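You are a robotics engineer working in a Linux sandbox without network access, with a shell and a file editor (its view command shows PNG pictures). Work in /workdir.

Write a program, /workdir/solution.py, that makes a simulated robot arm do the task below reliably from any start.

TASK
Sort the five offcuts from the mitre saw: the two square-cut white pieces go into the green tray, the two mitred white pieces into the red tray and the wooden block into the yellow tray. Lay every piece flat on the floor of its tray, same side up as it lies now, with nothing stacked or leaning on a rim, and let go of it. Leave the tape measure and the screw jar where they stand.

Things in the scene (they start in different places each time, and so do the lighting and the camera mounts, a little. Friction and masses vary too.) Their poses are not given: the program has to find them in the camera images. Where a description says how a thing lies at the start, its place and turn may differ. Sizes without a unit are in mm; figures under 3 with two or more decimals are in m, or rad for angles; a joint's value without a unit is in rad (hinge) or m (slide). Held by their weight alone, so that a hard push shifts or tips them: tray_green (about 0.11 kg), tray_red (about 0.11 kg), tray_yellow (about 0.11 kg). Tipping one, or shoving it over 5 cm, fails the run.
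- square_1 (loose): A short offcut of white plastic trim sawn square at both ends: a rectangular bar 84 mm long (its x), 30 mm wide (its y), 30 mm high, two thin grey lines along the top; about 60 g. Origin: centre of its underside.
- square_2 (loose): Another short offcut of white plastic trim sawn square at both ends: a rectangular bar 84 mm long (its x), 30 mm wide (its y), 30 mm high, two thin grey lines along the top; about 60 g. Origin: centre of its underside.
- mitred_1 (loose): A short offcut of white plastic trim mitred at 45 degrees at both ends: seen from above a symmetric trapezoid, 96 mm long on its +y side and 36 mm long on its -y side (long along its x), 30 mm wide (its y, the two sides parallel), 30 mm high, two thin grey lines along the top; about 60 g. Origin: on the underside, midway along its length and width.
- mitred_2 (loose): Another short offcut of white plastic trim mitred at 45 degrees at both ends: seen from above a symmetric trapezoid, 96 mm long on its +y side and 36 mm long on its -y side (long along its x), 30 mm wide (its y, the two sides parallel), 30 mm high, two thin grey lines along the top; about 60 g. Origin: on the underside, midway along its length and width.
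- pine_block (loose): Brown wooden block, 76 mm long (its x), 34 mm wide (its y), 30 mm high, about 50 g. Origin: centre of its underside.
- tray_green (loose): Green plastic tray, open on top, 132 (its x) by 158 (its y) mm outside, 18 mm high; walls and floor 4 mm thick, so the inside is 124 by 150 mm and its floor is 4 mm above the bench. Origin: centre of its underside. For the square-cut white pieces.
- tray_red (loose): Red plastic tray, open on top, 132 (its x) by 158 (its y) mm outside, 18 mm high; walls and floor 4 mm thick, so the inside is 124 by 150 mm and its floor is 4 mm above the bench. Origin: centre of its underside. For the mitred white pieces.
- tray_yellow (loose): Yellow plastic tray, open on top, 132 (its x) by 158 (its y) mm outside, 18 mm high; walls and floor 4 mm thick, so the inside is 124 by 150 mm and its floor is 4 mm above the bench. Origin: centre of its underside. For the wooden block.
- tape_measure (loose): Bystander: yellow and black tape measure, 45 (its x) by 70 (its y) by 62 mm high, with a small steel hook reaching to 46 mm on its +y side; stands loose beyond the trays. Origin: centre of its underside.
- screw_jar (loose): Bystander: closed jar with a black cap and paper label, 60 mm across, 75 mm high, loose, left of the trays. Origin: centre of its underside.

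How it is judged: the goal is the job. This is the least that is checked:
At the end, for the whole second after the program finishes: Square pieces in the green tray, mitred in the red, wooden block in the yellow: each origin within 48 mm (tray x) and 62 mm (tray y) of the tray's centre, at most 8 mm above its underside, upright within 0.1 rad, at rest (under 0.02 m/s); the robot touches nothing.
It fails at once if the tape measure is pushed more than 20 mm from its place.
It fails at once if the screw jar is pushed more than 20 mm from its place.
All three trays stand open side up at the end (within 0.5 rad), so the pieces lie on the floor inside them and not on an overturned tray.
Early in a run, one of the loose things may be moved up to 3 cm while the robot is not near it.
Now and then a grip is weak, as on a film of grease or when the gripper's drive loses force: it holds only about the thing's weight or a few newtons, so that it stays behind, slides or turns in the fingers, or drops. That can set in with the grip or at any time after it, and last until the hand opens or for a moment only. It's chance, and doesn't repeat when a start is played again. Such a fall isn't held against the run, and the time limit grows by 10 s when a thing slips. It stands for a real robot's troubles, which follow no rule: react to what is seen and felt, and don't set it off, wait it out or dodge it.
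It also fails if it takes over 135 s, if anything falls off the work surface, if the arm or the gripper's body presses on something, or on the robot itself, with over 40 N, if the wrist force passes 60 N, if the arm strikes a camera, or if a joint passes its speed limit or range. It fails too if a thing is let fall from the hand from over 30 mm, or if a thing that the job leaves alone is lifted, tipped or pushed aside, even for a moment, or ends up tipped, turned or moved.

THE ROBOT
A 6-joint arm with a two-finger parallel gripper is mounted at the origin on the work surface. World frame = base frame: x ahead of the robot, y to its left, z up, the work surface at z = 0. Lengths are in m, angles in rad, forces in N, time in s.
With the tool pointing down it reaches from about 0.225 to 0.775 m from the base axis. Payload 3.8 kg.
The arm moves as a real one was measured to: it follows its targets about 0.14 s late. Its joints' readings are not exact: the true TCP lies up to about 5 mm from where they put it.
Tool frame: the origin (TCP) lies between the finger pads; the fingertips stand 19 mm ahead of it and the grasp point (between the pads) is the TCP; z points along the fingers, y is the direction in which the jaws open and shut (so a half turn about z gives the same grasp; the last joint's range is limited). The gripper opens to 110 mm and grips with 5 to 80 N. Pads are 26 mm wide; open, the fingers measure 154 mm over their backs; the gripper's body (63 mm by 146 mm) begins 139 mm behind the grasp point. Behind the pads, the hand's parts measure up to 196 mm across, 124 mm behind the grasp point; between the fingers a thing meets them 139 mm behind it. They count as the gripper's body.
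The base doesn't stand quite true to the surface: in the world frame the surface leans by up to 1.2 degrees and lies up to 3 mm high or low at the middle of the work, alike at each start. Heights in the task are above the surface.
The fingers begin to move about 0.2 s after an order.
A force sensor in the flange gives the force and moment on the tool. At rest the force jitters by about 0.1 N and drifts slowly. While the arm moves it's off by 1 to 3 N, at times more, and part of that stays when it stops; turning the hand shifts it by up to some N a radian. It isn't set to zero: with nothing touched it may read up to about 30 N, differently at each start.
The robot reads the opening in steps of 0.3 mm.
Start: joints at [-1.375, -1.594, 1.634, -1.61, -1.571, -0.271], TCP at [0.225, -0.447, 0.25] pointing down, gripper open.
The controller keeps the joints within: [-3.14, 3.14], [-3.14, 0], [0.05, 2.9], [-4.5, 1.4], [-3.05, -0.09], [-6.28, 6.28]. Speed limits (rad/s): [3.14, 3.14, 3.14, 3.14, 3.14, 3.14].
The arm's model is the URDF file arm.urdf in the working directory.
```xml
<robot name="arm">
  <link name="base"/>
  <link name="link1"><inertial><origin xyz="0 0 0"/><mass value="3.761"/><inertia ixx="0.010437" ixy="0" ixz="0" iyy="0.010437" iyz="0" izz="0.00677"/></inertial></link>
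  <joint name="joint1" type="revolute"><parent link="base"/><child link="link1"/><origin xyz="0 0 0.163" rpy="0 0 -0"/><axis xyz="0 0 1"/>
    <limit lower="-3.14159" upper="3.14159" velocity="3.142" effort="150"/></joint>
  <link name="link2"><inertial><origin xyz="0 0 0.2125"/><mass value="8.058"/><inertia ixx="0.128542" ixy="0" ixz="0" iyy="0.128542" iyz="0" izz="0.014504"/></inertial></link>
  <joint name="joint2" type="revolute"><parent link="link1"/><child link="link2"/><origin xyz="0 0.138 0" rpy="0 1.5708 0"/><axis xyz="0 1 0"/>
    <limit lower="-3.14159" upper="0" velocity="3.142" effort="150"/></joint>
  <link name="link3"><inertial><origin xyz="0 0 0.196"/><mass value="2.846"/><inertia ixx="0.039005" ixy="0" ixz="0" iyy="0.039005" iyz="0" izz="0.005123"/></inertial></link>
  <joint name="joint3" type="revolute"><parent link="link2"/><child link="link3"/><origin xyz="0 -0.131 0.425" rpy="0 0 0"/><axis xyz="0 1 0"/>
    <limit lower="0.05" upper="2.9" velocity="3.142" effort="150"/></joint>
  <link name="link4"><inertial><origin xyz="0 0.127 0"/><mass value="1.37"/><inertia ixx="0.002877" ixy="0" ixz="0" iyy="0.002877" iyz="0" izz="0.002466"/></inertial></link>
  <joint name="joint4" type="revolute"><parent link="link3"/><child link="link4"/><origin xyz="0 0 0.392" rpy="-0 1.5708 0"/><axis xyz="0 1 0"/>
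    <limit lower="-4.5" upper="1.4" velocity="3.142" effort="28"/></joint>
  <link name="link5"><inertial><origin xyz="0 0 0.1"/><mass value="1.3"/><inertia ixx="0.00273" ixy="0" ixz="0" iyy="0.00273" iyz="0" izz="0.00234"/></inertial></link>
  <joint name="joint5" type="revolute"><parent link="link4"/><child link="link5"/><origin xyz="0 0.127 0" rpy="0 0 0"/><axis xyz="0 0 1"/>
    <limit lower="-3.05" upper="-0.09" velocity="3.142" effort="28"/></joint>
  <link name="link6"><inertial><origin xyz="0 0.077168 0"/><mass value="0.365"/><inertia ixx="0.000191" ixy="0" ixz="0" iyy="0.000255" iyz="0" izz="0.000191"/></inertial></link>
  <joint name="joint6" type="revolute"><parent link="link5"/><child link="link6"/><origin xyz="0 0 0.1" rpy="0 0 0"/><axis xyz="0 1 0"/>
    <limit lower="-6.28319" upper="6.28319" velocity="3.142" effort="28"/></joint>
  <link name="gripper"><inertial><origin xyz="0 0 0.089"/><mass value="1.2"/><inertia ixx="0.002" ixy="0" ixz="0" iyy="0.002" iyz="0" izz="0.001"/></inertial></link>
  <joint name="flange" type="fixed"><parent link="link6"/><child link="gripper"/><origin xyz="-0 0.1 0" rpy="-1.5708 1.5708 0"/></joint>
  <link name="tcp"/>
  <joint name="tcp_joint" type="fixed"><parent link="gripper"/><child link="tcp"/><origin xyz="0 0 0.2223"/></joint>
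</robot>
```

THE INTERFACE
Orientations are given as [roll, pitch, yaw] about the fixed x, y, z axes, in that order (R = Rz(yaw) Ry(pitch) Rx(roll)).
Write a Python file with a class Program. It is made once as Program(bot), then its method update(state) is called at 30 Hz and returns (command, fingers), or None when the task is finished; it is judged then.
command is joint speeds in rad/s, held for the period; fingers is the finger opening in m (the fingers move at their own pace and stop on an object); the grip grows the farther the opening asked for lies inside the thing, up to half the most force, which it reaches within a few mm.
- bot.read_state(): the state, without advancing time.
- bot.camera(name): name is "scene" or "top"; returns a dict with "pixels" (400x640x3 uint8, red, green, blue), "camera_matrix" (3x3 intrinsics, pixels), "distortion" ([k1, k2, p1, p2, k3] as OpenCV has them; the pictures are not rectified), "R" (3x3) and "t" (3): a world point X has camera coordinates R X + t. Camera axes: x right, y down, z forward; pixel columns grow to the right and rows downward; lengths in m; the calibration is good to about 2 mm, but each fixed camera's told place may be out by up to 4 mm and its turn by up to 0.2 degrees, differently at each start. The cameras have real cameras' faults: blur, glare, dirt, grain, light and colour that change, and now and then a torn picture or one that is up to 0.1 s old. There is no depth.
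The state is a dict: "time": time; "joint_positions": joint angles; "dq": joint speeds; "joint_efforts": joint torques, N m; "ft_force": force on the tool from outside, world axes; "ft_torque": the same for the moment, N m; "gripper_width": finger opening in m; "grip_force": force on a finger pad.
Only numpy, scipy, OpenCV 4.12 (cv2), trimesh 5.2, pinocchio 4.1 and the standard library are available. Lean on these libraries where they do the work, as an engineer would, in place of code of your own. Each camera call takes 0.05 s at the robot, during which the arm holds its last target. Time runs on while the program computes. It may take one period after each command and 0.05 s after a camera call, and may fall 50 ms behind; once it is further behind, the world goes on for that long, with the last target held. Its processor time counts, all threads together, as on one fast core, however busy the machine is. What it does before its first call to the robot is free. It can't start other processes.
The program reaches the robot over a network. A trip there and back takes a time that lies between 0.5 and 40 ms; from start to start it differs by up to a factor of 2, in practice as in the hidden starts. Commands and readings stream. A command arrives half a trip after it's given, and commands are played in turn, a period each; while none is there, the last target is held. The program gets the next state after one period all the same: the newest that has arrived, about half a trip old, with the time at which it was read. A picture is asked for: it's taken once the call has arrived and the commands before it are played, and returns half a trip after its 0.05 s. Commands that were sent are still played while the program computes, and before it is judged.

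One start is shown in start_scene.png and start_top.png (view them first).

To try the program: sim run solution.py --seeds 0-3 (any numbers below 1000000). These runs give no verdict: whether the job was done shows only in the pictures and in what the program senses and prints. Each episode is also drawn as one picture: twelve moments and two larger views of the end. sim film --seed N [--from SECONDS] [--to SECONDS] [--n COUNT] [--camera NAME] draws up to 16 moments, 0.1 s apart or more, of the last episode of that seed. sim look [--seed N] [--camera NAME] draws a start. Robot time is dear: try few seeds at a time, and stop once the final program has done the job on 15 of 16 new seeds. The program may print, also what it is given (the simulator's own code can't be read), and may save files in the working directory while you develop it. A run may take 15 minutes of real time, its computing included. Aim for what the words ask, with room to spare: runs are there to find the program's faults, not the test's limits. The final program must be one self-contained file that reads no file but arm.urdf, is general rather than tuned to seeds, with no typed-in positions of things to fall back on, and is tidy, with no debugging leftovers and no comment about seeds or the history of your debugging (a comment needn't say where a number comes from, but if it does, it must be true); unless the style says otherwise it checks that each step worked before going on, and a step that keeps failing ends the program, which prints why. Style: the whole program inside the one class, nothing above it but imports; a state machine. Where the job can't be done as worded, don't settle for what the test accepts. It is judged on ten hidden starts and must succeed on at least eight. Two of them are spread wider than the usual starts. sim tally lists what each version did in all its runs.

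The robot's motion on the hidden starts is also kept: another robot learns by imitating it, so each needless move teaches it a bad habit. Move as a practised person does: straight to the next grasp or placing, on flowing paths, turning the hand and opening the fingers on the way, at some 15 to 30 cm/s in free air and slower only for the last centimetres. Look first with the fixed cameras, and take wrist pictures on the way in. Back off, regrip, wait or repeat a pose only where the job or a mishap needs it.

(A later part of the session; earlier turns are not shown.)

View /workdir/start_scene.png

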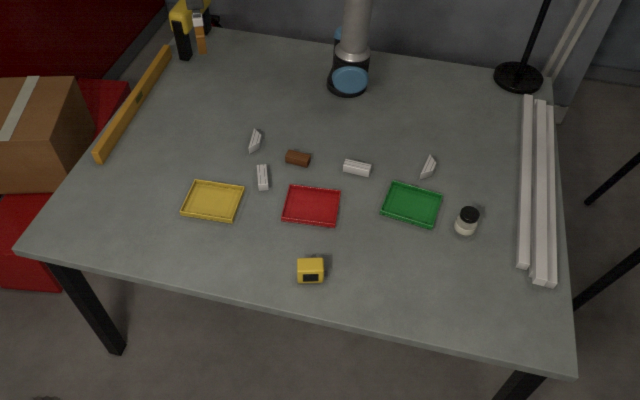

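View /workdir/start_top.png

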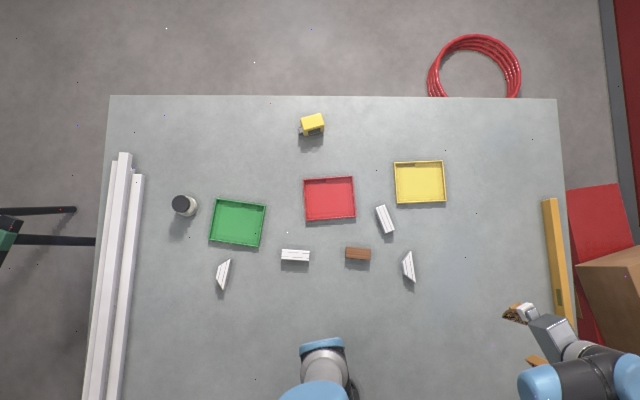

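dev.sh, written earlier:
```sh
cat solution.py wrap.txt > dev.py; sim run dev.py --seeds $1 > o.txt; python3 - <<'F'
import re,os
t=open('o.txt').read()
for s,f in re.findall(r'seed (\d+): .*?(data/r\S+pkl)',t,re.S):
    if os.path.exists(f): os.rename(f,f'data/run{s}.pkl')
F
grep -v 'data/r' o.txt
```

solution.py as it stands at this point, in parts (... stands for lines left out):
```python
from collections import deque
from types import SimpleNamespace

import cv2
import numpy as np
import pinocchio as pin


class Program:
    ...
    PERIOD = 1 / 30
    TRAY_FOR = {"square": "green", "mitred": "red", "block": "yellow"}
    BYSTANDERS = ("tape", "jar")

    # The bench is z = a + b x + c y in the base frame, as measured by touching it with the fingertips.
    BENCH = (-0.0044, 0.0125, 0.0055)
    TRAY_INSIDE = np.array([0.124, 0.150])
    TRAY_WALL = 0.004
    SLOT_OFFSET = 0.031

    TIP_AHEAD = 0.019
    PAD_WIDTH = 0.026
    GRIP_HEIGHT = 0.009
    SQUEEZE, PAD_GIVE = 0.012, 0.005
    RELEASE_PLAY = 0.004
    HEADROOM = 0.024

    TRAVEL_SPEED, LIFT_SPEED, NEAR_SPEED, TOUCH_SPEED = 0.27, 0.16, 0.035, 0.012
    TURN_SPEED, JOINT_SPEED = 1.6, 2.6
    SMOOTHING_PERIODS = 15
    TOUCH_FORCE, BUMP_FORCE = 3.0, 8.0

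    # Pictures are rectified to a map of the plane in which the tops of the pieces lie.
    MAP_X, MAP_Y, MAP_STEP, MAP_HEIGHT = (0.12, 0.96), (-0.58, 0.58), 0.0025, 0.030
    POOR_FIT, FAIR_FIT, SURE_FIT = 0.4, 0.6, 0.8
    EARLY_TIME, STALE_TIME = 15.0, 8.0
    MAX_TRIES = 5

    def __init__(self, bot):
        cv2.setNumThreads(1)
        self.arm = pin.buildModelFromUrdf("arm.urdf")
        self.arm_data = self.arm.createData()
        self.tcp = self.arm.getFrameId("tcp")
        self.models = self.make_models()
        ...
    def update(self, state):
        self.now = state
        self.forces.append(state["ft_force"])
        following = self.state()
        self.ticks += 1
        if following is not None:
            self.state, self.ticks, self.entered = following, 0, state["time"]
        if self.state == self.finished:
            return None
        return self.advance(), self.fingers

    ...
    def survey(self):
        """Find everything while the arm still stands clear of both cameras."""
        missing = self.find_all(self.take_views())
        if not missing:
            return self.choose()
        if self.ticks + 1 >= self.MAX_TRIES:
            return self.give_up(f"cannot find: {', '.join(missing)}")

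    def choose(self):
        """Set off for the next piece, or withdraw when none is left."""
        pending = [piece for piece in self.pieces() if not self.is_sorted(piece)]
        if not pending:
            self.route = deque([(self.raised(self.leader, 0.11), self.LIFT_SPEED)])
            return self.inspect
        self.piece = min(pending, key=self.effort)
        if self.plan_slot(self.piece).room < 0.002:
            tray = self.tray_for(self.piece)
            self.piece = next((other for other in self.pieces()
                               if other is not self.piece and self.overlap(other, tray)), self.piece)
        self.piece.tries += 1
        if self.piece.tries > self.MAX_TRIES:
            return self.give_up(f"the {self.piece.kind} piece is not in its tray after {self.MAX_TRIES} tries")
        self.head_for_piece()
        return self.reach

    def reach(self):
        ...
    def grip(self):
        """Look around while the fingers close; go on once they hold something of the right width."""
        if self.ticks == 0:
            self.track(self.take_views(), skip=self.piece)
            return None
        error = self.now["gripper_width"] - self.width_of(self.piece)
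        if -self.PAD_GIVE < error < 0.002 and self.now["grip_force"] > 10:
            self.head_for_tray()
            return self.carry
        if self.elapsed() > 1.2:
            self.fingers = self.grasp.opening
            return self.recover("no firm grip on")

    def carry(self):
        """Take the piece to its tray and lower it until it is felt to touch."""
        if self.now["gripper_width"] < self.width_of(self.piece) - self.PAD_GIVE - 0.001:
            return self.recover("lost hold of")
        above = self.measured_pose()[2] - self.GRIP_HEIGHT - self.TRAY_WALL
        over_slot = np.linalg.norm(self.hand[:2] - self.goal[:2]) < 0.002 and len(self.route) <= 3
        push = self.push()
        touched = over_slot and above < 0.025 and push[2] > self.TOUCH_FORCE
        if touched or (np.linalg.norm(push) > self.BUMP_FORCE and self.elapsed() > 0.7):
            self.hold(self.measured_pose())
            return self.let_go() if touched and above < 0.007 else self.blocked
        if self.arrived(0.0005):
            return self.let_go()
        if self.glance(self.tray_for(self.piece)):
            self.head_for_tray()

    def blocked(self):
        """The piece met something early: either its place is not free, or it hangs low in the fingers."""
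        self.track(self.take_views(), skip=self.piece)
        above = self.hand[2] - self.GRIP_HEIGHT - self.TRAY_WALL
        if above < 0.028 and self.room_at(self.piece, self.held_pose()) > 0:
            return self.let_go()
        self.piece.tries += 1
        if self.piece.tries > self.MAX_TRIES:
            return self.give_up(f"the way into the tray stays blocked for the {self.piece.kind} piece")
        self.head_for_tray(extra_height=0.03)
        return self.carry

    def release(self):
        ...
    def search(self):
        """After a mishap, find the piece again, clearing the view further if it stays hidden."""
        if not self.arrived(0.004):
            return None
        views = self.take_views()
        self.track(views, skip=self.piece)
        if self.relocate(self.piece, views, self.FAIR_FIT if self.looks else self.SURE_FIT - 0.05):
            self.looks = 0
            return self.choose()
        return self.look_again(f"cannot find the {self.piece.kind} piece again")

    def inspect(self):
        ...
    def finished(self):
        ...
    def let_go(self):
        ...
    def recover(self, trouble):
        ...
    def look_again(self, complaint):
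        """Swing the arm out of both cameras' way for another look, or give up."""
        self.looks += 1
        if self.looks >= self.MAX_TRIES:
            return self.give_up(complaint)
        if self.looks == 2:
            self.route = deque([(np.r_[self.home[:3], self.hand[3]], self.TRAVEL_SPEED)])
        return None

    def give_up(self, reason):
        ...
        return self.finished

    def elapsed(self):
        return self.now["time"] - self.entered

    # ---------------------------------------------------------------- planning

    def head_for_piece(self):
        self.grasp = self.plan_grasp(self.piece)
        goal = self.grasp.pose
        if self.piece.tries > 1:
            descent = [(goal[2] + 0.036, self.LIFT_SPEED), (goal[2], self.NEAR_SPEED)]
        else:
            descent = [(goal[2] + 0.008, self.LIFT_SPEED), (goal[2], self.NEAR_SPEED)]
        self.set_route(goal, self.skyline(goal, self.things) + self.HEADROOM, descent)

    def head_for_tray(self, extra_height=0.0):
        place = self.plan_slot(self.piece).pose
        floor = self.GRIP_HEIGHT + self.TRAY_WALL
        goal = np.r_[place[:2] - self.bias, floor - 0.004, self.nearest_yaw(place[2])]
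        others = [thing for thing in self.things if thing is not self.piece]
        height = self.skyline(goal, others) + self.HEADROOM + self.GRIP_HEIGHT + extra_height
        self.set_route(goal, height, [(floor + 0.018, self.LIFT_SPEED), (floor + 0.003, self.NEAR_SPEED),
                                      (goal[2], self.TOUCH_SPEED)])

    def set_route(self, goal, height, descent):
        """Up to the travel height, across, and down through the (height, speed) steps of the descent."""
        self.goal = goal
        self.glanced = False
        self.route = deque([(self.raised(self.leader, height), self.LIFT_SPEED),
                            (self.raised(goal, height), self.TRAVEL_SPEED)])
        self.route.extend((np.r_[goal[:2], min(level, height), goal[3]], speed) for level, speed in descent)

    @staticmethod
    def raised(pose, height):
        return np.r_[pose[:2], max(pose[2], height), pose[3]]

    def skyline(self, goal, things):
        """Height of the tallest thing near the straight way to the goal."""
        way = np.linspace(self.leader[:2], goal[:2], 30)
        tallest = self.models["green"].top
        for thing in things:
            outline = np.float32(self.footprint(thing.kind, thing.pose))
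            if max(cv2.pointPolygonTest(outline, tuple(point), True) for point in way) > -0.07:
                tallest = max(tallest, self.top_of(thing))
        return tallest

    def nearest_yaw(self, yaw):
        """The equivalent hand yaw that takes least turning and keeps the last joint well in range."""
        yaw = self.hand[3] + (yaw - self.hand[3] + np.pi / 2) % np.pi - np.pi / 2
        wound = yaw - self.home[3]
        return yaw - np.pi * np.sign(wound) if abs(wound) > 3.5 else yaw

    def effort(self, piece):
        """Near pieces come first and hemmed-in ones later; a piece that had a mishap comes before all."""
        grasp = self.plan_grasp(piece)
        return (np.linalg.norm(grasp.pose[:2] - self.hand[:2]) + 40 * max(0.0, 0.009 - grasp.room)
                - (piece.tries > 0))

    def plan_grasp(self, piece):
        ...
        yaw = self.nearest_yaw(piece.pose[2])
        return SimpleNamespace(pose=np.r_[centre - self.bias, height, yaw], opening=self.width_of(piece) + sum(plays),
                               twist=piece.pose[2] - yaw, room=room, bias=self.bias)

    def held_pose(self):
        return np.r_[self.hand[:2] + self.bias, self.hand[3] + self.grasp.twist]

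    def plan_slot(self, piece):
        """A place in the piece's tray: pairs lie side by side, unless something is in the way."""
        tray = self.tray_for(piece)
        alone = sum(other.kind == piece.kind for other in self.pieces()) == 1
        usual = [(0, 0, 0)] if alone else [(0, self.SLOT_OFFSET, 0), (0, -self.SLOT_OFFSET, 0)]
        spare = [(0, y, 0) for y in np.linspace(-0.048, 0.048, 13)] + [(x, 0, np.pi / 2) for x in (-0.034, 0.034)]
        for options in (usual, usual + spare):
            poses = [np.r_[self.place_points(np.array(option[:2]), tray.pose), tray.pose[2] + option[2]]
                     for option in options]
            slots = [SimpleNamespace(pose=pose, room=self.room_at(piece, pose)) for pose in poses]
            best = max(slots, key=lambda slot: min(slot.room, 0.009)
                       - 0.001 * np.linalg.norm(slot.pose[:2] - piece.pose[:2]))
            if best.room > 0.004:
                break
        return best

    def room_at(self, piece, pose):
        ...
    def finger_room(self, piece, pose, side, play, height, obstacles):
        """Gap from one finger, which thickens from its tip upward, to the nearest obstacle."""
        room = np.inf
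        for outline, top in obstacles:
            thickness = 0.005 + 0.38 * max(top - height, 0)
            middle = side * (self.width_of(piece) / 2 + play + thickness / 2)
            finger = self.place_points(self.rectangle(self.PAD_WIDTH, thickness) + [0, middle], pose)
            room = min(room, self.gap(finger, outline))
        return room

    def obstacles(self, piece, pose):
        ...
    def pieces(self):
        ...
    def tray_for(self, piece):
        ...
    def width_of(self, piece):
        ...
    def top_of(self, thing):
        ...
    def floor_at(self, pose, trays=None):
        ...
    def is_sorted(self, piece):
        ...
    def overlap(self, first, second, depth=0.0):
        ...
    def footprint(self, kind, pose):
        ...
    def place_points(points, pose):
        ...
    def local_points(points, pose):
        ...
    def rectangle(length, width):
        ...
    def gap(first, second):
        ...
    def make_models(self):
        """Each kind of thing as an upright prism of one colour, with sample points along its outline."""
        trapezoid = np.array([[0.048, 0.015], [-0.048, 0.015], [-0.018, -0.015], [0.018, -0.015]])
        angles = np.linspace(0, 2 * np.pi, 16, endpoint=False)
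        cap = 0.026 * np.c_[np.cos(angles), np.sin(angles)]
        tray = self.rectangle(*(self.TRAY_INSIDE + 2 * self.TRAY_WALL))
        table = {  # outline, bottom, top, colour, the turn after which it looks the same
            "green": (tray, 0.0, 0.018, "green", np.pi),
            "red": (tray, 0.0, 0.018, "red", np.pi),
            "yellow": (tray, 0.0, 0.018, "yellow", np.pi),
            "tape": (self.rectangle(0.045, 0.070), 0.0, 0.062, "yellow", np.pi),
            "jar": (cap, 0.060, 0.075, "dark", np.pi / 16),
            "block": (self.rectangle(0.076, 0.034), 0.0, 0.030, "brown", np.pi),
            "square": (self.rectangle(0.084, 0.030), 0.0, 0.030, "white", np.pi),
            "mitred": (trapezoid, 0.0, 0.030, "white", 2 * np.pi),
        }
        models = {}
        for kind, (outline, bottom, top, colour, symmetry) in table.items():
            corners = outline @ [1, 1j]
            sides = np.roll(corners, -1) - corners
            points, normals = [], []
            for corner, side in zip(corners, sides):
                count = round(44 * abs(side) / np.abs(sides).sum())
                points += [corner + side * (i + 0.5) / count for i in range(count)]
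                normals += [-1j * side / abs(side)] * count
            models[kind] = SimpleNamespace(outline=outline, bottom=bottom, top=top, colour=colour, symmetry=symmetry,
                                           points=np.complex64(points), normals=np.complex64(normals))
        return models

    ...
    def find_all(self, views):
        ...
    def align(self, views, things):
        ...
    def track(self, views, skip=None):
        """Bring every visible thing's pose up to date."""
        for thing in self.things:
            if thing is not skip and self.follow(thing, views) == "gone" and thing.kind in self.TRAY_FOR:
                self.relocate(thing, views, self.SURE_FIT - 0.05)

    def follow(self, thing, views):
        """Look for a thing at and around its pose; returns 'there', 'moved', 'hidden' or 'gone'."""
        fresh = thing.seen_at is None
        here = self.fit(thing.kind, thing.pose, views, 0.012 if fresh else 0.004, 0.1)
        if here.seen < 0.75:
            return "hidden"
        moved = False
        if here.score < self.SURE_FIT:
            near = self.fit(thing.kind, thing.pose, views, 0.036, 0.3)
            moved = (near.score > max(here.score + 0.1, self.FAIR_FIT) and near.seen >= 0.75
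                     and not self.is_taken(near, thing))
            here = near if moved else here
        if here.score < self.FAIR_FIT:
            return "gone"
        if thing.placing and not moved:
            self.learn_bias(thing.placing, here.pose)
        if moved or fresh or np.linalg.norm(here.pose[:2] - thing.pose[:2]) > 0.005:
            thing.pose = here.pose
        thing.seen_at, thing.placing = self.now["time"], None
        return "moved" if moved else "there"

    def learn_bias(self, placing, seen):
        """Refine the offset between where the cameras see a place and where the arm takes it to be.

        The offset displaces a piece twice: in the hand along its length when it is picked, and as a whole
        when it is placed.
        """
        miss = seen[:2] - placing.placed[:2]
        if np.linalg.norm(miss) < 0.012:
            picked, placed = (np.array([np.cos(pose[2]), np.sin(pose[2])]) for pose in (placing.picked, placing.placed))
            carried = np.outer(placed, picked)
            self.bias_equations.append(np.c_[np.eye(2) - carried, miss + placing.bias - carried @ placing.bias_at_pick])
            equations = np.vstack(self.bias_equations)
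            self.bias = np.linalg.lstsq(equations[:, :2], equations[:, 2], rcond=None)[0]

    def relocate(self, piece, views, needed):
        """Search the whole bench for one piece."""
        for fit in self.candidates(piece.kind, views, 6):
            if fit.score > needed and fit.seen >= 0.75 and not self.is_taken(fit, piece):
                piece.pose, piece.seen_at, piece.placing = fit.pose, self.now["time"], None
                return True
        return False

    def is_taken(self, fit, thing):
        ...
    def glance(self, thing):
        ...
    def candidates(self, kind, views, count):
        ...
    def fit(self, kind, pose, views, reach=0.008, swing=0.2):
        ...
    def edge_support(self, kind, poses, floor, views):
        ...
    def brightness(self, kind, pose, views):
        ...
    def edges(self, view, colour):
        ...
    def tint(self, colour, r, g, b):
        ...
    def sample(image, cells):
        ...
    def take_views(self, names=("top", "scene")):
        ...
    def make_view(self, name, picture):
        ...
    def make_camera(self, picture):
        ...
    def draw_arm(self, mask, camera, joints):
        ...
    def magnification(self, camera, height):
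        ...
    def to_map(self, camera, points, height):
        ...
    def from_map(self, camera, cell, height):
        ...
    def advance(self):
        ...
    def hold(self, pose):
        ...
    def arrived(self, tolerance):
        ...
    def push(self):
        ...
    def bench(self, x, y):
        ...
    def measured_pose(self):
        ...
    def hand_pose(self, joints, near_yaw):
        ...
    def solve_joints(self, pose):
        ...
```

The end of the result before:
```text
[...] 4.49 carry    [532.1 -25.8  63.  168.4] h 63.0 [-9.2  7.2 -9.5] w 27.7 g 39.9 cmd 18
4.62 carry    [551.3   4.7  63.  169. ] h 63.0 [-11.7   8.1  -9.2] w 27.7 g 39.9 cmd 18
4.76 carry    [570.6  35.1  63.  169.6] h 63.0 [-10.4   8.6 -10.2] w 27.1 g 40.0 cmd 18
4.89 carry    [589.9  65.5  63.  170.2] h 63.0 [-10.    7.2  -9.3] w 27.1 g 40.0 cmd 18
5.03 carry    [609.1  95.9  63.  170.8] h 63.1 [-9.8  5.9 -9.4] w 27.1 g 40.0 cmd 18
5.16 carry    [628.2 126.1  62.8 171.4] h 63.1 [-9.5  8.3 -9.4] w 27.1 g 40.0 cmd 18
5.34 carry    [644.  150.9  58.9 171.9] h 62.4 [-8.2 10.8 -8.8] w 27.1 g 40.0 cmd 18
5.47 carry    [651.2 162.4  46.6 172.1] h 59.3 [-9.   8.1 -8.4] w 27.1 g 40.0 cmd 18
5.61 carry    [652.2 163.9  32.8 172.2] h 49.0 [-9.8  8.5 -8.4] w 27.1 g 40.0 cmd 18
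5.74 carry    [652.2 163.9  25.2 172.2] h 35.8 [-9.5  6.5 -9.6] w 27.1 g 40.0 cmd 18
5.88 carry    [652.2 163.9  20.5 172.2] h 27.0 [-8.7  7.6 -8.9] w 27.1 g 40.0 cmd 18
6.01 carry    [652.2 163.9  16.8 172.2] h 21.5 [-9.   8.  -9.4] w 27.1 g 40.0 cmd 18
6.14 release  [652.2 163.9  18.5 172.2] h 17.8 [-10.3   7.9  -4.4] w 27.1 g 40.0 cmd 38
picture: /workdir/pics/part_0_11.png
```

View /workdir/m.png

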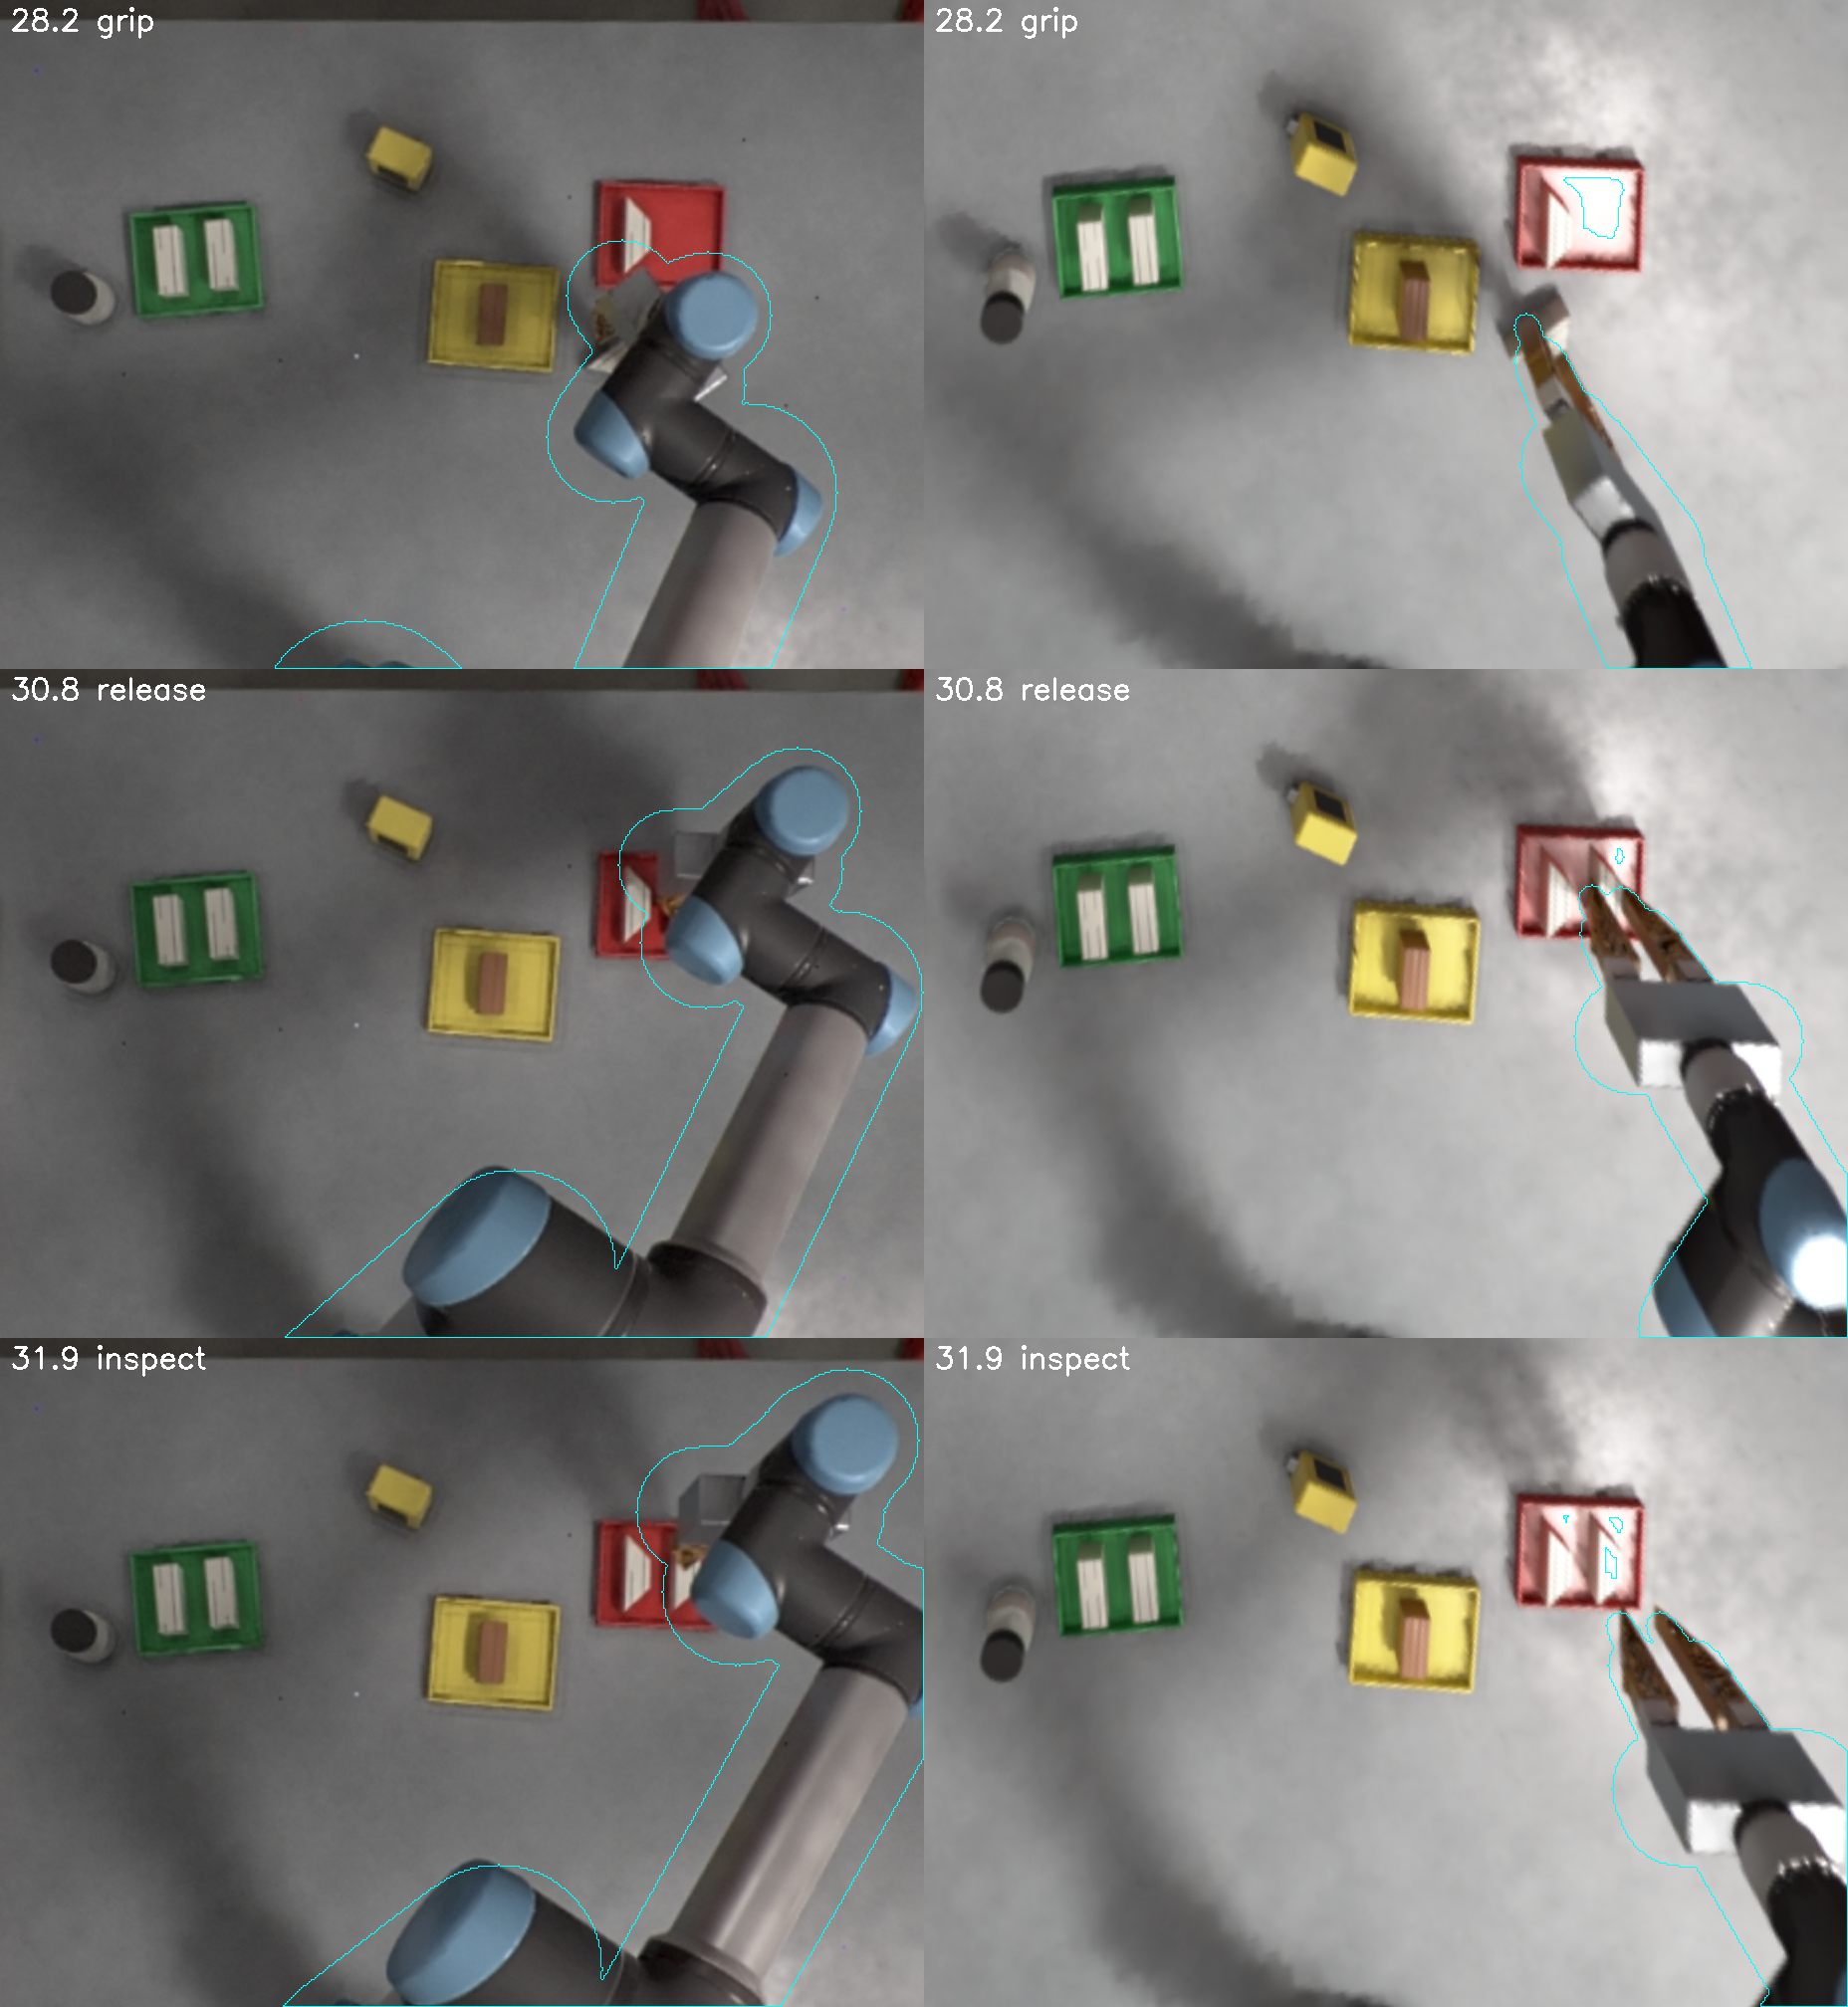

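```bash
cd /workdir; python3 - <<'E'
import pickle,numpy as np,cv2
from solution import Program
log,pics,ev=pickle.load(open('data/run11.pkl','rb'))
class Bot:
    def read_state(s): return pics[0][2]
P=Program(Bot()); jar=[p for k,p in ev[0][2] if k=='jar'][0]; ims=[]
for n,p,st,q,name in pics:
    P.now=st;P.joints=q; v=P.make_view(n,p); f=P.fit('jar',jar,[v],0.012,0)
    if st['time']<1 or st['time']>21:
        print(round(st['time'],1),n,(f.pose[:2]*1000).round(1),round(f.score,2),round(float(f.seen),2))
        if n=='scene':
            u=cv2.projectPoints(np.r_[jar[:2],0.05][None],cv2.Rodrigues(p['R'])[0],p['t'],p['camera_matrix'],p['distortion'])[0].ravel().astype(int)
            ims.append(cv2.resize(np.uint8(np.clip(p['pixels'][u[1]-50:u[1]+30,u[0]-30:u[0]+30,::-1]*1.8,0,255)),None,fx=6,fy=6,interpolation=cv2.INTER_CUBIC))
cv2.imwrite('m.png',np.hstack(ims))
E
```

View /workdir/m.png

```text
0.0 top [537.5 386.2] 0.85 1.0
0.0 scene [542.5 384.2] 0.94 1.0
21.6 top [537.5 386.2] 0.87 1.0
21.6 scene [542.5 384.7] 0.92 1.0
25.6 top [536.  381.7] 0.37 0.31
25.6 scene [542.5 383.7] 0.95 0.7
30.5 top [537.5 386.2] 0.86 1.0
30.5 scene [543.  384.7] 0.95 1.0
31.6 top [537.5 386.2] 0.87 1.0
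31.6 scene [543.  384.7] 0.95 1.0
```

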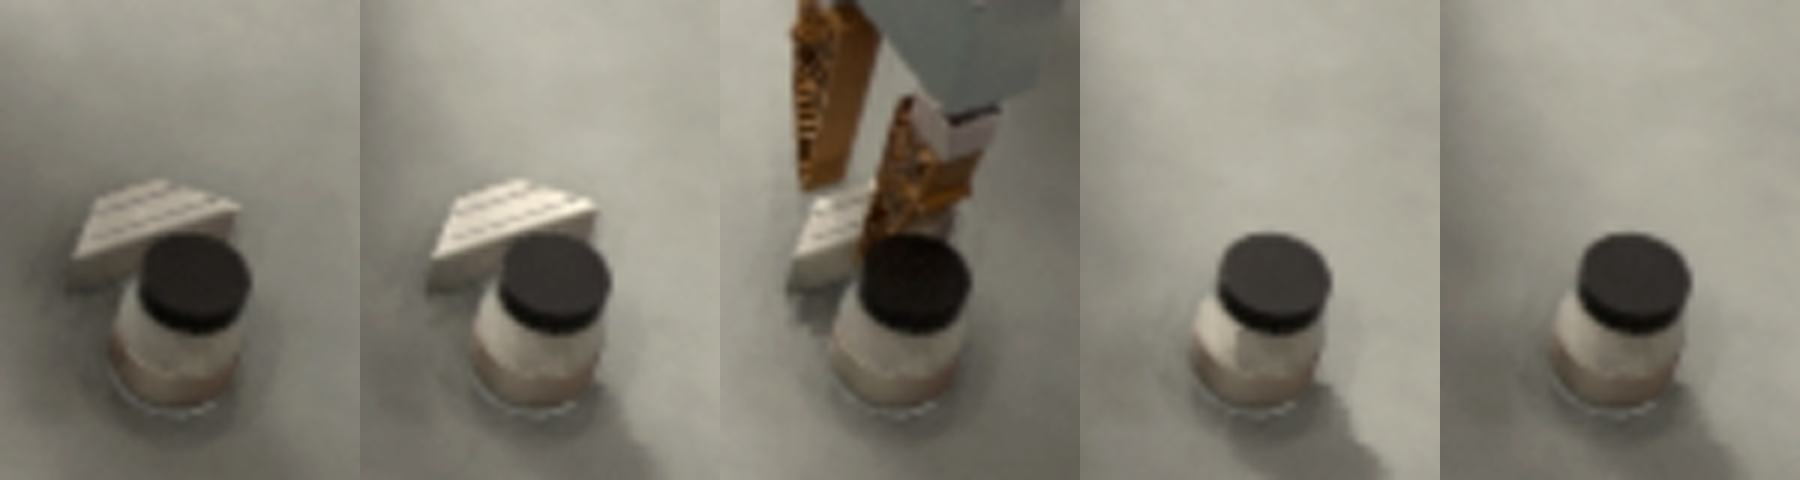

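```bash
cd /workdir; python3 - <<'E'
s=open('solution.py').read()
def rep(a,b,n=1):
    global s
    assert s.count(a)==n,(a,s.count(a)); s=s.replace(a,b)
def between(a,b,new):
    global s
    i=s.index(a); j=s.index(b,i); s=s[:i]+new+s[j:]
rep("from types","from itertools import permutations, product\nfrom types")
rep("    TRAY_WALL = 0.004\n","    TRAY_WALL, RIM_HEIGHT = 0.004, 0.018\n")
rep("(tray, 0.0, 0.018,","(tray, 0.0, self.RIM_HEIGHT,",3)
rep('tallest = self.models["green"].top','tallest = self.RIM_HEIGHT')
rep("    POOR_FIT, FAIR_FIT, SURE_FIT = 0.4, 0.6, 0.8\n","    POOR_FIT, FAIR_FIT, GOOD_FIT, SURE_FIT = 0.4, 0.6, 0.78, 0.88\n    ENOUGH_SEEN, SEEN_TWICE = 0.75, 1.3\n")
rep("    MAX_TRIES = 5\n","    MAX_TRIES, MAX_LOOKS = 5, 6\n")
rep("self.ticks + 1 >= self.MAX_TRIES","self.ticks + 1 >= self.MAX_LOOKS")
rep("""following, 0, state["time"]
""","""following, 0, state["time"]
            self.forces.clear()
""")
rep("self.piece = min(pending, key=self.effort)","self.piece = min(pending, key=lambda piece: self.effort(piece, pending))")
rep("self.elapsed() > 1.2","self.elapsed() > 0.9")
between('''        if self.now["gripper_width"] < self.width_of(self.piece) - self.PAD_GIVE''',"        if self.arrived(0.0005)",
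'''        if self.now["gripper_width"] < self.width_of(self.piece) - self.PAD_GIVE and self.now["grip_force"] < 0.5:
            return self.recover("lost hold of")
        push, pose = self.push(), self.measured_pose()
        if pose[2] < self.landing_height() + 0.007 and push[2] > self.TOUCH_FORCE:
            self.hold(pose)
            return self.let_go()
        if np.linalg.norm(push) > self.BUMP_FORCE:
            self.hold(pose)
            return self.blocked
''')
rep('''        above = self.hand[2] - self.GRIP_HEIGHT - self.TRAY_WALL
        if above < 0.028 and self.room_at(self.piece, self.held_pose()) > 0:''',
'''        if self.hand[2] < self.landing_height() + 0.032 and self.room_at(self.piece, self.held_pose()) > 0:''')
rep("self.FAIR_FIT if self.looks else self.SURE_FIT - 0.05","self.GOOD_FIT if self.looks < 2 else self.FAIR_FIT")
rep("self.relocate(thing, views, self.SURE_FIT - 0.05)","self.relocate(thing, views, self.GOOD_FIT)")
between('        """Swing the arm out','        return None\n\n    def give_up','''        """Allow two looks from each place: here, drawn back towards the base, and the start pose."""
        self.looks += 1
        if self.looks >= self.MAX_LOOKS:
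            return self.give_up(complaint)
        if self.looks in (2, 4):
            place = 0.3 * self.hand[:2] / np.linalg.norm(self.hand[:2]) if self.looks == 2 else self.home[:2]
            self.route = deque([(np.r_[place, 0.18, self.hand[3]], self.TRAVEL_SPEED)])
''')
between("    def head_for_piece","    def set_route",'''    def head_for_piece(self):
        """After a mishap the piece may not lie as it seems to, so the slow part of the descent starts above it."""
        self.grasp = self.plan_grasp(self.piece)
        goal = self.grasp.pose
        slow_from = goal[2] + (0.040 if self.piece.tries > 1 else 0.008)
        height = max(self.skyline(goal, self.things) + self.HEADROOM, slow_from + 0.015)
        self.set_route(goal, height, [(slow_from, self.LIFT_SPEED), (goal[2], self.NEAR_SPEED)])

    def head_for_tray(self, extra_height=0.0):
        slot, landing = self.plan_slot(self.piece).pose, self.landing_height()
        yaw = self.nearest_yaw(slot[2])
        offset = self.place_points(self.grasp.along, (0, 0, yaw + self.grasp.twist))
        goal = np.r_[slot[:2] + offset - self.bias, landing - 0.004, yaw]
        others = [thing for thing in self.things if thing is not self.piece]
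        height = self.skyline(goal, others) + self.HEADROOM + self.grasp.hang + extra_height
        self.set_route(goal, height, [(landing + 0.018, self.LIFT_SPEED), (landing + 0.003, self.NEAR_SPEED),
                                      (goal[2], self.TOUCH_SPEED)])

    def landing_height(self):
        return self.TRAY_WALL + self.grasp.hang

    def held_pose(self):
        hand = np.r_[self.hand[:2] + self.bias, self.hand[3] + self.grasp.twist]
        return np.r_[self.place_points(-self.grasp.along, hand), hand[2]]

''')
rep("np.r_[goal[:2], min(level, height), goal[3]]","np.r_[goal[:2], level, goal[3]]")
between("    def effort","    def plan_slot",'''    def effort(self, piece, pending):
        """Empty travel if this piece goes next; a hemmed-in piece waits, and one that had a mishap comes first."""
        def travel(order):
            starts = [self.hand] + [self.tray_for(each).pose for each in order]
            return sum(np.linalg.norm(each.pose[:2] - start[:2]) for start, each in zip(starts, order))

        shortest = min(travel((piece, *rest)) for rest in permutations(each for each in pending if each is not piece))
        return shortest + 60 * max(0.0, 0.011 - self.plan_grasp(piece).room) - (piece.tries > 0)

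    def plan_grasp(self, piece):
        """Grip low across the middle; where that is too tight, off the middle or above the rims."""
        floor = self.floor_at(piece.pose)
        obstacles = self.obstacles(piece, piece.pose)
        slide = 0.006 if piece.kind == "mitred" else 0.015
        best = None
        for height, along in product((floor + self.GRIP_HEIGHT, self.RIM_HEIGHT + 0.003), (0.0, slide, -slide)):
            pose = np.r_[self.place_points(np.array([along, 0]), piece.pose), piece.pose[2]]
            (left, left_room), (right, right_room) = (self.best_play(piece, pose, side, height, obstacles)
                                                      for side in (1, -1))
            room = min(left_room, right_room)
            if best is None or room > best.room + 0.002:
                centre = self.place_points(np.array([0, (left - right) / 2]), pose)
                yaw = self.nearest_yaw(pose[2])
                best = SimpleNamespace(pose=np.r_[centre - self.bias, height, yaw], room=room, bias=self.bias,
                                       opening=self.width_of(piece) + left + right, twist=pose[2] - yaw,
                                       along=np.array([along, 0]), hang=height - floor)
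            if best.room > 0.004:
                break
        return best

    def best_play(self, piece, pose, side, height, obstacles):
        """How far to hold a finger off the piece so that it is midway to what lies beside it, and the room left."""
        rooms = {play: min(play, self.finger_room(piece, pose, side, play, height, obstacles))
                 for play in np.linspace(0.005, 0.015, 6)}
        return max(rooms.items(), key=lambda item: item[1])

''')
rep("""        for outline, top in obstacles:
            thickness = 0.005 + 0.38 * max(top - height, 0)""","""        for outline, top in obstacles:
            if top < height:
                continue
            thickness = 0.005 + 0.38 * (top - height)""")
between('        fresh = thing.seen_at is None','    def learn_bias','''        just_placed = thing.seen_at is None
        best = self.fit(thing.kind, thing.pose, views, 0.012 if just_placed else 0.004, 0.1)
        if best.seen < self.ENOUGH_SEEN:
            return "hidden"
        moved = False
        if best.score < self.GOOD_FIT:
            near = self.fit(thing.kind, thing.pose, views, 0.036, 0.3)
            moved = (near.score > max(best.score + 0.1, self.FAIR_FIT) and near.seen >= self.ENOUGH_SEEN
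                     and not self.is_taken(near, thing))
            best = near if moved else best
        if best.score < self.FAIR_FIT:
            return "gone"
        trusted = best.seen > self.SEEN_TWICE or best.score > self.SURE_FIT
        distance = np.linalg.norm(best.pose[:2] - thing.pose[:2])
        if just_placed and not trusted and distance > 0.008:
            return "hidden"
        if thing.placing and trusted:
            self.learn_bias(thing.placing, best.pose)
        moved = moved or (trusted and distance > 0.005)
        if moved or (just_placed and trusted):
            thing.pose = best.pose
        thing.seen_at, thing.placing = self.now["time"], None
        return "moved" if moved else "there"

''')
rep("fit.seen >= 0.75","fit.seen >= self.ENOUGH_SEEN")
rep("TOUCH_FORCE, BUMP_FORCE = 3.0, 8.0","TOUCH_FORCE, BUMP_FORCE = 3.0, 8.0")
open('solution.py','w').write(s)
E
python3 - <<'E'
import pickle,numpy as np,glob
for f in sorted(glob.glob('data/run*.pkl')):
    log=pickle.load(open(f,'rb'))[0]; F=np.array([l[4] for l in log]); m=[];z=[]
    for i in range(14,len(log)):
        if log[i][1] in('reach','carry') and all(l[1]==log[i][1] for l in log[i-14:i]):
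            p=F[i]-np.median(F[i-13:i-2],0)
            if log[i][3][2]>0.02: m.append(np.linalg.norm(p))
            elif log[i][1]=='carry' and log[i][3][2]>0.0155: z.append(p[2])
    print(f,np.round(np.sort(m)[-3:],1),np.round(max(z),1))
E
bash dev.sh 12-15 | grep -v "there fresh"
```

```text
data/run0.pkl [5.  5.3 5.9] 0.9
data/run1.pkl [5.  5.2 5.5] 0.6
data/run10.pkl [4.9 5.  5. ] 1.6
data/run11.pkl [4.4 4.4 4.8] 1.2
data/run2.pkl [5.  5.  5.5] 1.0
data/run8.pkl [4.8 6.6 7.8] 0.6
data/run9.pkl [4.3 4.9 5. ] 1.0
seed 12: ran (29.08 s, 0.6 s of it while the program computed)
  peaks (forces smoothed over 0.04 s; joint_speed as a share of its limit): {'wrist_N': 11.9, 'joint_speed': 0.52}
  printed:
    0.0 reach square [ 381.1 -277.6   15. ] room 15 open 60
       2.5 grip mitred moved fresh=False d=[20.   8.5  0. ] sc 0.89 seen 2.00 bias [0. 0.]
    4.8 release at [ 520.9 -306.2] above 0.4 push [0. 0. 0.] grip 40-40 w 27.7-27.7
    5.1 reach mitred [ 441.6 -108.6   52.1] room 15 open 60
       6.3 reach mitred gone fresh=False d=[0. 0. 0.] sc 0.53 seen 0.87 bias [0. 0.]
    9.8 release at [ 701.7 -147. ] above 0.7 push [0. 0. 0.] grip 40-40 w 27.7-27.7
    10.1 reach block [ 563.1 -109.1   52.8] room 15 open 64
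    14.6 release at [694.3 138.7] above 0.7 push [0. 0. 0.] grip 40-40 w 31.9-31.9
    14.8 reach mitred [580.6 199.4 144.3] room 15 open 60
    19.1 release at [709.7 -84.5] above 5.7 push [0. 0. 0.] grip 9-40 w 27.1-29.2
    19.4 reach square [463.1 373.9  80.7] room 15 open 60
    26.5 release at [ 528.6 -245.9] above -0.5 push [0. 0. 0.] grip 40-40 w 27.4-27.4
    26.8 inspect
    All five pieces were seen lying in their trays.
    27.7 finished
seed 13: ran (34.25 s, 0.68 s of it while the program computed)
  peaks (forces smoothed over 0.04 s; joint_speed as a share of its limit): {'wrist_N': 11.33, 'joint_speed': 0.55}
  printed:
    0.0 reach mitred [ 413.8 -253.    32.9] room 15 open 60
    6.0 release at [686.   67.8] above 0.2 push [0. 0. 0.] grip 40-40 w 27.7-27.7
       6.1 release yellow moved fresh=False d=[ 15.  -19.5   0. ] sc 0.85 seen 2.00 bias [0. 0.]
    6.3 reach mitred [429.2  90.  247.2] room 15 open 60
    11.2 release at [694.7 129.4] above 0.8 push [0. 0. 0.] grip 40-40 w 27.7-27.7
    11.5 reach square [533.2  60.5  84.3] room 15 open 60
    16.7 release at [ 550.3 -263.8] above 0.7 push [0. 0. 0.] grip 40-40 w 27.7-27.7
    16.9 reach block [439.3 -52.   70. ] room 15 open 64
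    19.6 s: lost hold of the block piece
    19.6 search
       relocate block True [439.3 -52.   70. ] [439.1 -51.8  70.7]
    20.4 reach block [439.1 -51.8  70.7] room 15 open 64
    25.4 release at [559.6 299. ] above 1.4 push [0. 0. 0.] grip 40-40 w 31.3-31.3
    25.7 reach square [400.3 326.  151.4] room 15 open 60
    31.7 release at [ 545.3 -325.4] above 0.0 push [0. 0. 0.] grip 40-40 w 27.4-27.4
    31.9 inspect
    All five pieces were seen lying in their trays.
    32.8 finished
seed 14: ran (29.32 s, 0.63 s of it while the program computed)
  peaks (forces smoothed over 0.04 s; joint_speed as a share of its limit): {'wrist_N': 11.64, 'joint_speed': 0.4}
  printed:
    0.0 reach block [ 525.1 -364.9   65.7] room 15 open 64
    6.8 release at [593.  201.7] above 0.3 push [0. 0. 0.] grip 40-40 w 31.9-31.9
    7.1 reach square [507.6 366.1  75.7] room 15 open 60
       9.1 grip block moved fresh=True d=[-7.   2.5  0. ] sc 0.87 seen 1.66 bias [-4.2  3.1]
    12.3 release at [700.5  -1.9] above 4.5 push [0. 0. 0.] grip 4-40 w 26.8-29.8
    12.6 reach mitred [494.6  44.1 341.4] room 15 open 60
    17.3 release at [ 630.4 -199.4] above 0.4 push [0. 0. 0.] grip 40-40 w 27.1-27.1
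    17.6 reach mitred [ 425.6 -111.4  320.7] room 15 open 60
    22.2 release at [ 635.3 -260.9] above 0.9 push [0. 0. 0.] grip 40-40 w 27.1-27.1
    22.5 reach square [512.1 -65.9 162.1] room 15 open 60
    26.8 release at [705.8 -62.8] above 3.2 push [0. 0. 0.] grip 5-40 w 27.1-29.5
    27.1 inspect
    All five pieces were seen lying in their trays.
    27.9 finished
seed 15: ran (29.09 s, 0.6 s of it while the program computed)
  peaks (forces smoothed over 0.04 s; joint_speed as a share of its limit): {'wrist_N': 13.49, 'joint_speed': 0.58}
  printed:
    0.0 reach mitred [ 380.8 -185.7  112.9] room 15 open 60
       2.8 grip square moved fresh=False d=[-12.  -24.   -0.7] sc 0.87 seen 2.00 bias [0. 0.]
    5.2 release at [ 521.  -178.1] above 0.4 push [0. 0. 0.] grip 40-40 w 27.7-27.7
    5.5 reach block [ 517.2 -294.2   59.3] room 15 open 64
    10.6 release at [706.6  14.8] above 0.1 push [0. 0. 0.] grip 40-40 w 31.9-31.9
    10.8 reach square [510.3 111.3 122.2] room 15 open 60
       12.7 grip block moved fresh=True d=[-6.5  0.5  0. ] sc 0.90 seen 2.00 bias [-2.6  3.2]
    15.2 release at [660.4 214.6] above 0.8 push [0. 0. 0.] grip 40-40 w 27.7-27.7
    15.5 reach mitred [490.2 377.3   6.4] room 15 open 60
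    21.2 release at [ 526.9 -118.9] above -0.9 push [0. 0. 0.] grip 40-40 w 27.7-27.7
    21.5 reach square [441.8  20.8  84.3] room 15 open 60
    26.6 release at [668.9 277. ] above 1.4 push [0. 0. 0.] grip 40-40 w 27.7-27.7
    26.8 inspect
    All five pieces were seen lying in their trays.
    27.7 finished
seed 12 drawn, picture: /workdir/pics/film_28_12.png
seed 13 drawn, picture: /workdir/pics/film_28_13.png
seed 14 drawn, picture: /workdir/pics/film_28_14.png
seed 15 drawn, picture: /workdir/pics/film_28_15.png
4 run
```

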